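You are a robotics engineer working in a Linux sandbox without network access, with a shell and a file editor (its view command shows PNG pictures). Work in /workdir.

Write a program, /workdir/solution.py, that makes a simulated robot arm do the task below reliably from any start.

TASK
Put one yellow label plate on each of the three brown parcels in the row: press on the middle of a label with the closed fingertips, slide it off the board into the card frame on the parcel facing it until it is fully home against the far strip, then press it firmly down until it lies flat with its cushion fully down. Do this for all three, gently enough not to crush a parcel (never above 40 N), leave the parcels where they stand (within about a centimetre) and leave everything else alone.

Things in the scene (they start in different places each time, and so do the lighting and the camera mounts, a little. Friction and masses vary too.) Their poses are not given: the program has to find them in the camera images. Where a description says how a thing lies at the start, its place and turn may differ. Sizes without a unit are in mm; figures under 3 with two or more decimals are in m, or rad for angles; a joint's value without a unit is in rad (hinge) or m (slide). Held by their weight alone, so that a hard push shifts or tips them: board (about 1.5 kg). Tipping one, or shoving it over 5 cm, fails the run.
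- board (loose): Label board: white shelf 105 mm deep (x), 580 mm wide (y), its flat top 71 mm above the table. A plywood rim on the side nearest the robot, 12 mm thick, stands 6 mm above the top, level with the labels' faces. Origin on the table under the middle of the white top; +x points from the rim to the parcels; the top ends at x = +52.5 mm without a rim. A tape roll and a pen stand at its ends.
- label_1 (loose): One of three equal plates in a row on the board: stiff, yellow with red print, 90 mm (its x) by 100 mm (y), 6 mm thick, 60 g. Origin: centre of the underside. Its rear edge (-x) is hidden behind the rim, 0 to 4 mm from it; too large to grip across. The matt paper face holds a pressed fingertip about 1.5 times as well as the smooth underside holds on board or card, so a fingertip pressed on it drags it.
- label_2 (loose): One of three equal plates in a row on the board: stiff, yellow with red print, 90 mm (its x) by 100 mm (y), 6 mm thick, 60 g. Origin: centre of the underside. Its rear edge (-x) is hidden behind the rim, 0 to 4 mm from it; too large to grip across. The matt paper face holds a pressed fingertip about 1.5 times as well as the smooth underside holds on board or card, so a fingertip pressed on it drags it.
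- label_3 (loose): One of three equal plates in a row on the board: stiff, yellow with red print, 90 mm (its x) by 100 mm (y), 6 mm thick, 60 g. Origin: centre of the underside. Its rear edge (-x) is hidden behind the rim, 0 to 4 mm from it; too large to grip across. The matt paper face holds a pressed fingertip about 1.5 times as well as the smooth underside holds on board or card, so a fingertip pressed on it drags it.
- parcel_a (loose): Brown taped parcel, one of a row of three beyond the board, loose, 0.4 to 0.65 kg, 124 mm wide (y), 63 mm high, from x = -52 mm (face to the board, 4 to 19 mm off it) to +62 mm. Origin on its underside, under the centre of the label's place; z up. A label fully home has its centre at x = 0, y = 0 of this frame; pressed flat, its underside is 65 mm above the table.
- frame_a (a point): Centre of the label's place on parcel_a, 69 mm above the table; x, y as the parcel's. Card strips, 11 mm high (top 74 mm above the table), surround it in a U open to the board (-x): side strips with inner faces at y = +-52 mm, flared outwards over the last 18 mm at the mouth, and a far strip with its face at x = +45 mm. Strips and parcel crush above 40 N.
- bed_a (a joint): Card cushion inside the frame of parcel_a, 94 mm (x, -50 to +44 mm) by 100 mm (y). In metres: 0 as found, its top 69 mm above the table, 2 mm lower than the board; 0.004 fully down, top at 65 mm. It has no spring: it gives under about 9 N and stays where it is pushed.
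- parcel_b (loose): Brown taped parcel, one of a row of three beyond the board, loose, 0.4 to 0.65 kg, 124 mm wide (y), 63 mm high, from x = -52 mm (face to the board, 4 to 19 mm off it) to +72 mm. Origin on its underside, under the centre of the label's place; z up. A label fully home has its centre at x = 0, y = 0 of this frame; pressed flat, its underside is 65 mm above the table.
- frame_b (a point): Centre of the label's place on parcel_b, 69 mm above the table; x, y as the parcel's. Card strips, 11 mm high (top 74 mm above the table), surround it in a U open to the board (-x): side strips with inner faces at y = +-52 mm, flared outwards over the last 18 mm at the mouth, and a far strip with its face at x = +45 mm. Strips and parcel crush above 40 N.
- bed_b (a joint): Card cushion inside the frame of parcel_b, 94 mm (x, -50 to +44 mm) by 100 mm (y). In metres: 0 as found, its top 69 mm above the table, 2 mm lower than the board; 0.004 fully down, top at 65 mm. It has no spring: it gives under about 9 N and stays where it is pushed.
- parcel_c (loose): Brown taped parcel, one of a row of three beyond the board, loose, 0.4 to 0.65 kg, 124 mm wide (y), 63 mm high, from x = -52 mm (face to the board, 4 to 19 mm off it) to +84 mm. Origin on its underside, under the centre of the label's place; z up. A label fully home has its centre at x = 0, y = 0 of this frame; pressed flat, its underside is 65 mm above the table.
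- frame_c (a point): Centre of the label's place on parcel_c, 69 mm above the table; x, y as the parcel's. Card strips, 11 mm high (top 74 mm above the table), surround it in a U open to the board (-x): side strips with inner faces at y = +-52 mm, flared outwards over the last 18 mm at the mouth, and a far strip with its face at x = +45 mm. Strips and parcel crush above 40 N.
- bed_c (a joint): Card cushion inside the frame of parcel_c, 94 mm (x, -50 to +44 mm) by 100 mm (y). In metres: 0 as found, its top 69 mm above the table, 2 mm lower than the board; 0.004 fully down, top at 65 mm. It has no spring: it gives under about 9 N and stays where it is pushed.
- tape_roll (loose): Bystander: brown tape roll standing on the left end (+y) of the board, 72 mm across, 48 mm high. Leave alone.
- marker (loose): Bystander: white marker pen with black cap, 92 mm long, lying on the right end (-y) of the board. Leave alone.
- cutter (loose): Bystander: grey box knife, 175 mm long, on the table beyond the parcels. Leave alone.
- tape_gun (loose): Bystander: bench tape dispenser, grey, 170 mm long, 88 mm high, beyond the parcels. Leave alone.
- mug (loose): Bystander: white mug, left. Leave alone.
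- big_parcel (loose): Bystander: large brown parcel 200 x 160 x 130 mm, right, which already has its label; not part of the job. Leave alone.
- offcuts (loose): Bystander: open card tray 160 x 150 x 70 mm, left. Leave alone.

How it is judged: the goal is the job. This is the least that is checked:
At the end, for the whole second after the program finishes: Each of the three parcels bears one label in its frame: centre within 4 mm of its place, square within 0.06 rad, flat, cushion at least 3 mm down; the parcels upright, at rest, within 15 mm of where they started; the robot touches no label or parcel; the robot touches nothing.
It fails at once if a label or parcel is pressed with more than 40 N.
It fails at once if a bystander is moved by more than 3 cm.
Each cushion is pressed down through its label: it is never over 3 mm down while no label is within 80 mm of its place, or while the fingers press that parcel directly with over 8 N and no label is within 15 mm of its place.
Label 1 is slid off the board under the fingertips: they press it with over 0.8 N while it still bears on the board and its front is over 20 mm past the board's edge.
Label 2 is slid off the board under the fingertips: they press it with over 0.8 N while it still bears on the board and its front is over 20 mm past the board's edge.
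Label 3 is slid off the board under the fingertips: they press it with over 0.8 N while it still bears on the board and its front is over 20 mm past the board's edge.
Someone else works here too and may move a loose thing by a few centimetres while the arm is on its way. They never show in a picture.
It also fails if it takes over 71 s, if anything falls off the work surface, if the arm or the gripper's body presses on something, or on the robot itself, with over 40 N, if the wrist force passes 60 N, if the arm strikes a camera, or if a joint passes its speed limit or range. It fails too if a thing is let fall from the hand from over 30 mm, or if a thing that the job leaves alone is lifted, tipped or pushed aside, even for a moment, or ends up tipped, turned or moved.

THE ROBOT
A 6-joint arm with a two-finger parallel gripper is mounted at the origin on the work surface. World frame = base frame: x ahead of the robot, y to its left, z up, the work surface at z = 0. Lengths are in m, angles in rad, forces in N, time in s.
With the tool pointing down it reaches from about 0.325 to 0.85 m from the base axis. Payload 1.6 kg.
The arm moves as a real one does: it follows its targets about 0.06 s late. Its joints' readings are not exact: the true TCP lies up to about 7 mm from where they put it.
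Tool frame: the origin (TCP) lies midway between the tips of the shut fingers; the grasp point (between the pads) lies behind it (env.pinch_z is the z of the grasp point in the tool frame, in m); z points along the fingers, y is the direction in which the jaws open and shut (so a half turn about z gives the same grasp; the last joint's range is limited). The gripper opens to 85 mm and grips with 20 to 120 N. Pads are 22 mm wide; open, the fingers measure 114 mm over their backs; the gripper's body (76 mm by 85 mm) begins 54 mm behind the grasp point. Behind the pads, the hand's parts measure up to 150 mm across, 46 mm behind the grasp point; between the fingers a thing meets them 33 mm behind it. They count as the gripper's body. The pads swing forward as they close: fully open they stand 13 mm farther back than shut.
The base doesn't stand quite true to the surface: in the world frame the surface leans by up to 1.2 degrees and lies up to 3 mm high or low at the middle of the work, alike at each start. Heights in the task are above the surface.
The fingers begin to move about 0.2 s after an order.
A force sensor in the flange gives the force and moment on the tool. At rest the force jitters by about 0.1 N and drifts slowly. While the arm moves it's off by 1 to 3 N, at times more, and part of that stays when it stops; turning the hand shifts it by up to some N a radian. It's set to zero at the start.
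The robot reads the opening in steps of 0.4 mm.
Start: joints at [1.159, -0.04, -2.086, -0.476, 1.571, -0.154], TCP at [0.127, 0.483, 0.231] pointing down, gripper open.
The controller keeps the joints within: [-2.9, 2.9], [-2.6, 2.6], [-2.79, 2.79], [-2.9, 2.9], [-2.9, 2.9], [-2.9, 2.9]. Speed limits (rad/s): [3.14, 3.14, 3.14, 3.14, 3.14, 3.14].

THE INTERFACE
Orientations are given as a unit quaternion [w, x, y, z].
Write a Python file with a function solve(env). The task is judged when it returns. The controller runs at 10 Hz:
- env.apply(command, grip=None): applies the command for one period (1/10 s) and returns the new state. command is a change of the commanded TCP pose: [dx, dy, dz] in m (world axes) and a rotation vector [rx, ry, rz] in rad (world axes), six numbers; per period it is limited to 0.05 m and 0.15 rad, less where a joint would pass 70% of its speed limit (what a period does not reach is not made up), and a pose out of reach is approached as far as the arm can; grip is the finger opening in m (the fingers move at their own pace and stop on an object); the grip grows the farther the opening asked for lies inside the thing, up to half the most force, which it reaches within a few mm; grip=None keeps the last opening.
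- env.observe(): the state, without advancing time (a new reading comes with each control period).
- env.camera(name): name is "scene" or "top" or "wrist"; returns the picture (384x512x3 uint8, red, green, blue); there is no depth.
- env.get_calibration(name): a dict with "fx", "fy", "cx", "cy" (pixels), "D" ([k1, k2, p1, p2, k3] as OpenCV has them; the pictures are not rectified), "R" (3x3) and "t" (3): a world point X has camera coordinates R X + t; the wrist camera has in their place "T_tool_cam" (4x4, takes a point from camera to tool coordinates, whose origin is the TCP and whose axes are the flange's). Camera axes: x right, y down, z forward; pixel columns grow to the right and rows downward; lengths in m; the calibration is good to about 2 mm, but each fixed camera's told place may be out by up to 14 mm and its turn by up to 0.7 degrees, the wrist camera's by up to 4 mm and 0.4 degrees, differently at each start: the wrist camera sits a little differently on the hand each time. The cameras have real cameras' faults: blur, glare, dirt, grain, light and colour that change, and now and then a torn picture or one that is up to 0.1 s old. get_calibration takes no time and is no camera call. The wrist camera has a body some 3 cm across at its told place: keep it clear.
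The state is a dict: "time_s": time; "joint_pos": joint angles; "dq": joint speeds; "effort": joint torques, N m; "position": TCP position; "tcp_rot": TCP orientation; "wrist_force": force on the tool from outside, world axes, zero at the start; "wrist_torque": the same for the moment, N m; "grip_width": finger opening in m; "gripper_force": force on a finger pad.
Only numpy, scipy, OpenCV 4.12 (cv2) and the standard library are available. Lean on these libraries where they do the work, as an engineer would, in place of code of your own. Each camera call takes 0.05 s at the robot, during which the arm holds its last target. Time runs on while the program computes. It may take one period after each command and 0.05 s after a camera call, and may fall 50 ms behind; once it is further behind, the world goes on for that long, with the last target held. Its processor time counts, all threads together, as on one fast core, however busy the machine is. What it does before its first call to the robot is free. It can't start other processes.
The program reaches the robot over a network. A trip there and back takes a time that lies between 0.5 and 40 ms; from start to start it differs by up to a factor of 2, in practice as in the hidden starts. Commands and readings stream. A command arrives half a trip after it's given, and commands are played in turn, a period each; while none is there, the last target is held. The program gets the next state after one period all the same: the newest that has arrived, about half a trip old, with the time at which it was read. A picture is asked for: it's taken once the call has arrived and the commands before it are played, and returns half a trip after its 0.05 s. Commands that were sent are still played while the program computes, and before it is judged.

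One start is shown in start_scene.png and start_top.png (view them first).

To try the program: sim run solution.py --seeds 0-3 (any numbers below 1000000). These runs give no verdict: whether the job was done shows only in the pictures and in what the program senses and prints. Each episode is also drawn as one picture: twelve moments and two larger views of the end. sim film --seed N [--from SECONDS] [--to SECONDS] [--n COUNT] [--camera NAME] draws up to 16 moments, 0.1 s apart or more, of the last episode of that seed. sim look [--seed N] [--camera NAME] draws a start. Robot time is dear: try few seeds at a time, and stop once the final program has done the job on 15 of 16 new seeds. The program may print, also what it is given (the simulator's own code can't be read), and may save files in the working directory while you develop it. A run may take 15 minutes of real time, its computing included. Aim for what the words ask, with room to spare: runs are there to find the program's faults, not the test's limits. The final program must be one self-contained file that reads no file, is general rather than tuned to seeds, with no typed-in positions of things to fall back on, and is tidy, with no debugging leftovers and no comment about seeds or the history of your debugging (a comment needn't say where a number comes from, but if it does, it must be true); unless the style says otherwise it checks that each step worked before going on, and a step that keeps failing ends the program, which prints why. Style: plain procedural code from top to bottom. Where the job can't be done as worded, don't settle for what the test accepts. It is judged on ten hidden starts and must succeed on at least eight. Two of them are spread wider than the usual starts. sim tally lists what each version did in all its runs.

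View /workdir/start_scene.png

View /workdir/start_top.png

```bash
cd /workdir; ls -la; sim --help; sim run --help; sim film --help; sim look --help; nproc; python3 -c "import cv2,scipy,numpy;print(cv2.__version__,scipy.__version__,numpy.__version__)"; python3 -c "import matplotlib"
```

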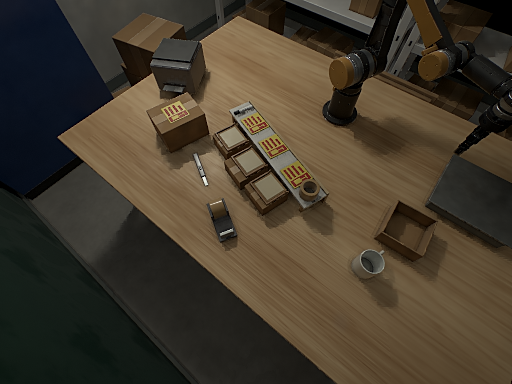

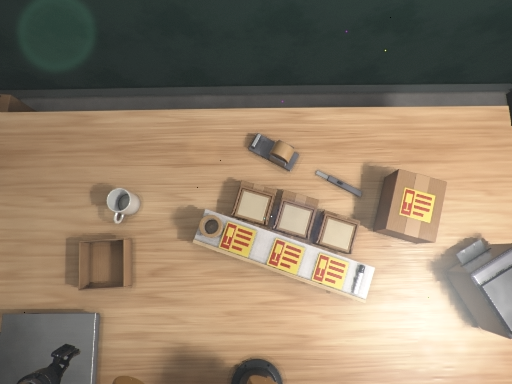

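```text
total 476
drwxr-xr-x  3 agent agent   4096 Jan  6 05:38 .
drwxr-xr-x 23 root  root    4096 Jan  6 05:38 ..
drwxr-xr-x  2 agent agent   4096 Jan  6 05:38 pics
-rw-r--r--  1 agent agent 243259 Jan  1  1970 start_scene.png
-rw-r--r--  1 agent agent 227389 Jan  1  1970 start_top.png
usage: sim [-h] {run,look,film,tally} ...

positional arguments:
  {run,look,film,tally}

options:
  -h, --help            show this help message and exit
usage: sim run [-h] [--seeds SEEDS] [--film] program

positional arguments:
  program

options:
  -h, --help     show this help message and exit
  --seeds SEEDS
  --film
usage: sim film [-h] [--seed SEED] [--from START] [--to STOP] [--n N]
                [--camera CAMERA]

options:
  -h, --help       show this help message and exit
  --seed SEED
  --from START
  --to STOP
  --n N
  --camera CAMERA
usage: sim look [-h] [--seed SEED] [--camera CAMERA]

options:
  -h, --help       show this help message and exit
  --seed SEED
  --camera CAMERA
4
4.12.0 1.16.1 2.3.5
Traceback (most recent call last):
  File "<string>", line 1, in <module>
    import matplotlib
ModuleNotFoundError: No module named 'matplotlib'
```

```bash
cd /workdir; mkdir -p dev; cat > dev/probe.py <<'E'
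import numpy as np, cv2, pickle, time
def solve(env):
    s=env.observe(); print(s, env.pinch_z)
    d={}
    for n in ("scene","top","wrist"):
        c=env.get_calibration(n); print(n,c)
        d[n]=(c,[env.camera(n) for _ in range(3)])
    d['s']=s
    print([a for a in dir(env) if not a.startswith('_')])
    pickle.dump(d,open('/workdir/dev/start_%d.pkl'%(time.time()*1000%1e9),'wb'))
E
time sim run dev/probe.py --seeds 0-7 | head -90; ls dev pics
```

```text
seed 0: ran (1.76 s)
  peaks (forces smoothed over 0.04 s; joint_speed as a share of its limit): {'wrist_N': 0.04, 'joint_speed': 0.0}
  printed:
    {'time_s': 0.0, 'joint_pos': array([ 1.1603583 , -0.03798693, -2.08868996, -0.47344028,  1.57253958,
           -0.15381023]), 'dq': array([ 3.34044683e-04, -3.52925804e-04,  3.00799900e-05, -5.84057909e-04,
           -2.76594122e-04, -7.96664446e-05]), 'effort': array([-2.20946481e-01, -1.48973193e+01,  1.65734842e+01, -4.30311815e+00,
           -2.91833381e-02,  1.09247880e-02]), 'position': array([0.12597916, 0.48245088, 0.22873882]), 'tcp_rot': array([ 0.00079582,  0.79177384,  0.61080519, -0.0032527 ]), 'wrist_force': array([0., 0., 0.]), 'wrist_torque': array([-8.89585333e-05, -1.25167498e-03,  7.57151215e-04]), 'gripper_force': 0.0, 'grip_width': 0.085562} -0.0187
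    scene {'fx': 262.3644444444445, 'fy': 262.3644444444445, 'cx': 255.5, 'cy': 191.5, 'D': array([-0.0058,  0.0002,  0.    ,  0.    ,  0.    ]), 'R': array([[-0.64076097,  0.76760028,  0.01466917],
           [ 0.66050383,  0.56089979, -0.49912535],
           [-0.3913567 , -0.310131  , -0.86640562]]), 't': array([ 0.40446419, -0.35311015,  1.30829594])}
    top {'fx': 347.904, 'fy': 347.456, 'cx': 258.196, 'cy': 191.476, 'D': array([-5.412e-02,  6.110e-02, -9.800e-04, -9.000e-05, -2.060e-02]), 'R': array([[-0.01288947, -0.99984021,  0.01238635],
           [-0.98878686,  0.01090192, -0.14893523],
           [ 0.1487764 , -0.01416716, -0.98876937]]), 't': array([-0.03156808,  0.63481373,  1.12291118])}
    wrist {'fx': 345.04533333333336, 'fy': 347.0933333333333, 'cx': 255.5, 'cy': 191.5, 'D': array([-0.06587,  0.06   ,  0.     ,  0.     ,  0.     ]), 'T_tool_cam': array([[ 1.69322779e-04, -9.60550883e-01, -2.78104249e-01,
             6.98904409e-02],
           [ 9.99999961e-01,  2.24613148e-04, -1.66950291e-04,
            -3.84927925e-03],
           [ 2.22830120e-04, -2.78104210e-01,  9.60550883e-01,
            -1.43197285e-01],
           [ 0.00000000e+00,  0.00000000e+00,  0.00000000e+00,
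             1.00000000e+00]])}
    ['MotionError', 'apply', 'camera', 'get_calibration', 'observe', 'pinch_z']
seed 1: ran (1.76 s)
  peaks (forces smoothed over 0.04 s; joint_speed as a share of its limit): {'wrist_N': 0.04, 'joint_speed': 0.0}
  printed:
    {'time_s': 0.0, 'joint_pos': array([ 1.1603632 , -0.03798244, -2.0886968 , -0.47344515,  1.57254096,
           -0.15379728]), 'dq': array([-7.65978741e-05, -6.34514409e-05,  1.17662968e-04, -3.61628503e-04,
            8.66095935e-04,  4.38470160e-04]), 'effort': array([-2.15011075e-01, -1.49332107e+01,  1.65870309e+01, -4.29905341e+00,
            1.06217376e-03,  2.54649112e-02]), 'position': array([0.12597589, 0.48245016, 0.22873414]), 'tcp_rot': array([ 0.00079679,  0.79177629,  0.61080199, -0.00325585]), 'wrist_force': array([0., 0., 0.]), 'wrist_torque': array([0.01450763, 0.00967119, 0.00546663]), 'gripper_force': 0.0, 'grip_width': 0.085562} -0.0187
    scene {'fx': 262.3644444444445, 'fy': 262.3644444444445, 'cx': 255.5, 'cy': 191.5, 'D': array([-0.0058,  0.0002,  0.    ,  0.    ,  0.    ]), 'R': array([[-0.60098658,  0.79922609,  0.00726599],
           [ 0.691759  ,  0.52468628, -0.49615904],
           [-0.40035561, -0.29315861, -0.86820125]]), 't': array([ 0.38159661, -0.39304065,  1.27067831])}
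    top {'fx': 347.904, 'fy': 347.456, 'cx': 258.196, 'cy': 191.476, 'D': array([-5.412e-02,  6.110e-02, -9.800e-04, -9.000e-05, -2.060e-02]), 'R': array([[-0.01967308, -0.9998048 ,  0.00182273],
           [-0.98724733,  0.01913786, -0.15803941],
           [ 0.15797368, -0.00490861, -0.98743112]]), 't': array([-0.0025219 ,  0.62054446,  1.13642562])}
    wrist {'fx': 345.04533333333336, 'fy': 347.0933333333333, 'cx': 255.5, 'cy': 191.5, 'D': array([-0.06587,  0.06   ,  0.     ,  0.     ,  0.     ]), 'T_tool_cam': array([[ 1.69322779e-04, -9.60550883e-01, -2.78104249e-01,
             6.98901395e-02],
           [ 9.99999961e-01,  2.24613148e-04, -1.66950291e-04,
            -3.84698690e-03],
           [ 2.22830120e-04, -2.78104210e-01,  9.60550883e-01,
            -1.43195186e-01],
           [ 0.00000000e+00,  0.00000000e+00,  0.00000000e+00,
             1.00000000e+00]])}
    ['MotionError', 'apply', 'camera', 'get_calibration', 'observe', 'pinch_z']
seed 2: ran (1.76 s)
  peaks (forces smoothed over 0.04 s; joint_speed as a share of its limit): {'wrist_N': 0.04, 'joint_speed': 0.0}
  printed:
    {'time_s': 0.0, 'joint_pos': array([ 1.1603698 , -0.03798227, -2.08869365, -0.47344074,  1.57253563,
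           -0.15379335]), 'dq': array([-0.00015065, -0.0004342 ,  0.00100237, -0.00012266,  0.00057836,
           -0.00051631]), 'effort': array([ -0.22084816, -14.95733727,  16.5724146 ,  -4.30366379,
            -0.02669978,  -0.01973941]), 'position': array([0.12597387, 0.48245072, 0.22873476]), 'tcp_rot': array([ 0.00079949,  0.79177547,  0.61080305, -0.00325518]), 'wrist_force': array([0., 0., 0.]), 'wrist_torque': array([-0.00022271,  0.00210764,  0.00158936]), 'gripper_force': 0.0, 'grip_width': 0.085562} -0.0187
    scene {'fx': 262.3644444444445, 'fy': 262.3644444444445, 'cx': 255.5, 'cy': 191.5, 'D': array([-0.0058,  0.0002,  0.    ,  0.    ,  0.    ]), 'R': array([[-0.63858753,  0.76953356, -0.00490638],
           [ 0.66324423,  0.54712894, -0.51064372],
           [-0.39027306, -0.32934484, -0.85977841]]), 't': array([ 0.42118945, -0.37002017,  1.29761374])}
    top {'fx': 347.904, 'fy': 347.456, 'cx': 258.196, 'cy': 191.476, 'D': array([-5.412e-02,  6.110e-02, -9.800e-04, -9.000e-05, -2.060e-02]), 'R': array([[ 0.013591  , -0.99925194,  0.0362057 ],
           [-0.98755594, -0.01908806, -0.15610543],
           [ 0.15667975, -0.03363353, -0.98707661]]), 't': array([-0.04635631,  0.63881908,  1.14745855])}
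    wrist {'fx': 345.04533333333336, 'fy': 347.0933333333333, 'cx': 255.5, 'cy': 191.5, 'D': array([-0.06587,  0.06   ,  0.     ,  0.     ,  0.     ]), 'T_tool_cam': array([[ 1.69322779e-04, -9.60550883e-01, -2.78104249e-01,
             6.98933650e-02],
           [ 9.99999961e-01,  2.24613148e-04, -1.66950291e-04,
            -3.84043194e-03],
           [ 2.22830120e-04, -2.78104210e-01,  9.60550883e-01,
            -1.43194524e-01],
           [ 0.00000000e+00,  0.00000000e+00,  0.00000000e+00,
             1.00000000e+00]])}
    ['MotionError', 'apply', 'camera', 'get_calibration', 'observe', 'pinch_z']
seed 3: ran (1.76 s)
  peaks (forces smoothed over 0.04 s; joint_speed as a share of its limit): {'wrist_N': 0.04, 'joint_speed': 0.0}
  printed:
    {'time_s': 0.0, 'joint_pos': array([ 1.16036504, -0.03798316, -2.08869854, -0.47344129,  1.57254756,
           -0.15379986]), 'dq': array([-2.48443286e-04,  1.28567594e-04,  6.89736081e-04, -4.45489595e-06,
            1.01236210e-04, -3.76856990e-04]), 'effort': array([-2.43756410e-01, -1.49978723e+01,  1.65662484e+01, -4.27295671e+00,
           -1.37838979e-02, -3.94855540e-03]), 'position': array([0.12597305, 0.48244959, 0.22873283]), 'tcp_rot': array([ 0.00079508,  0.79177494,  0.61080372, -0.00325958]), 'wrist_force': array([0., 0., 0.]), 'wrist_torque': array([-0.01142105,  0.00178885,  0.00870655]), 'gripper_force': 0.0, 'grip_width': 0.085562} -0.0187
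    scene {'fx': 262.3644444444445, 'fy': 262.3644444444445, 'cx': 255.5, 'cy': 191.5, 'D': array([-0.0058,  0.0002,  0.    ,  0.    ,  0.    ]), 'R': array([[-0.63000423,  0.77656425, -0.00652924],
           [ 0.67183658,  0.54078606, -0.50614825],
           [-0.38952572, -0.32326212, -0.86242177]]), 't': array([ 0.42353947, -0.37391325,  1.29547315])}
    top {'fx': 347.904, 'fy': 347.456, 'cx': 258.196, 'cy': 191.476, 'D': array([-5.412e-02,  6.110e-02, -9.800e-04, -9.000e-05, -2.060e-02]), 'R': array([[ 0.02355417, -0.99968937,  0.00814662],
           [-0.9921158 , -0.0243775 , -0.12293081],
           [ 0.12309122, -0.00518685, -0.99238181]]), 't': array([-0.03281116,  0.61146131,  1.16669941])}
    wrist {'fx': 345.04533333333336, 'fy': 347.0933333333333, 'cx': 255.5, 'cy': 191.5, 'D': array([-0.06587,  0.06   ,  0.     ,  0.     ,  0.     ]), 'T_tool_cam': array([[ 1.69322779e-04, -9.60550883e-01, -2.78104249e-01,
             6.98908359e-02],
           [ 9.99999961e-01,  2.24613148e-04, -1.66950291e-04,
            -3.84648298e-03],
           [ 2.22830120e-04, -2.78104210e-01,  9.60550883e-01,
            -1.43195731e-01],
           [ 0.00000000e+00,  0.00000000e+00,  0.00000000e+00,
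             1.00000000e+00]])}
    ['MotionError', 'apply', 'camera', 'get_calibration', 'observe', 'pinch_z']
seed 4: ran (1.76 s)
  peaks (forces smoothed over 0.04 s; joint_speed as a share of its limit): {'wrist_N': 0.04, 'joint_speed': 0.0}
dev:
probe.py
start_214489326.pkl
start_214489360.pkl
start_214489365.pkl
start_214489408.pkl
start_214495766.pkl
start_214495830.pkl
start_214495981.pkl
start_214496147.pkl

pics:

real	0m13.549s
user	0m0.032s
sys	0m0.007s
```

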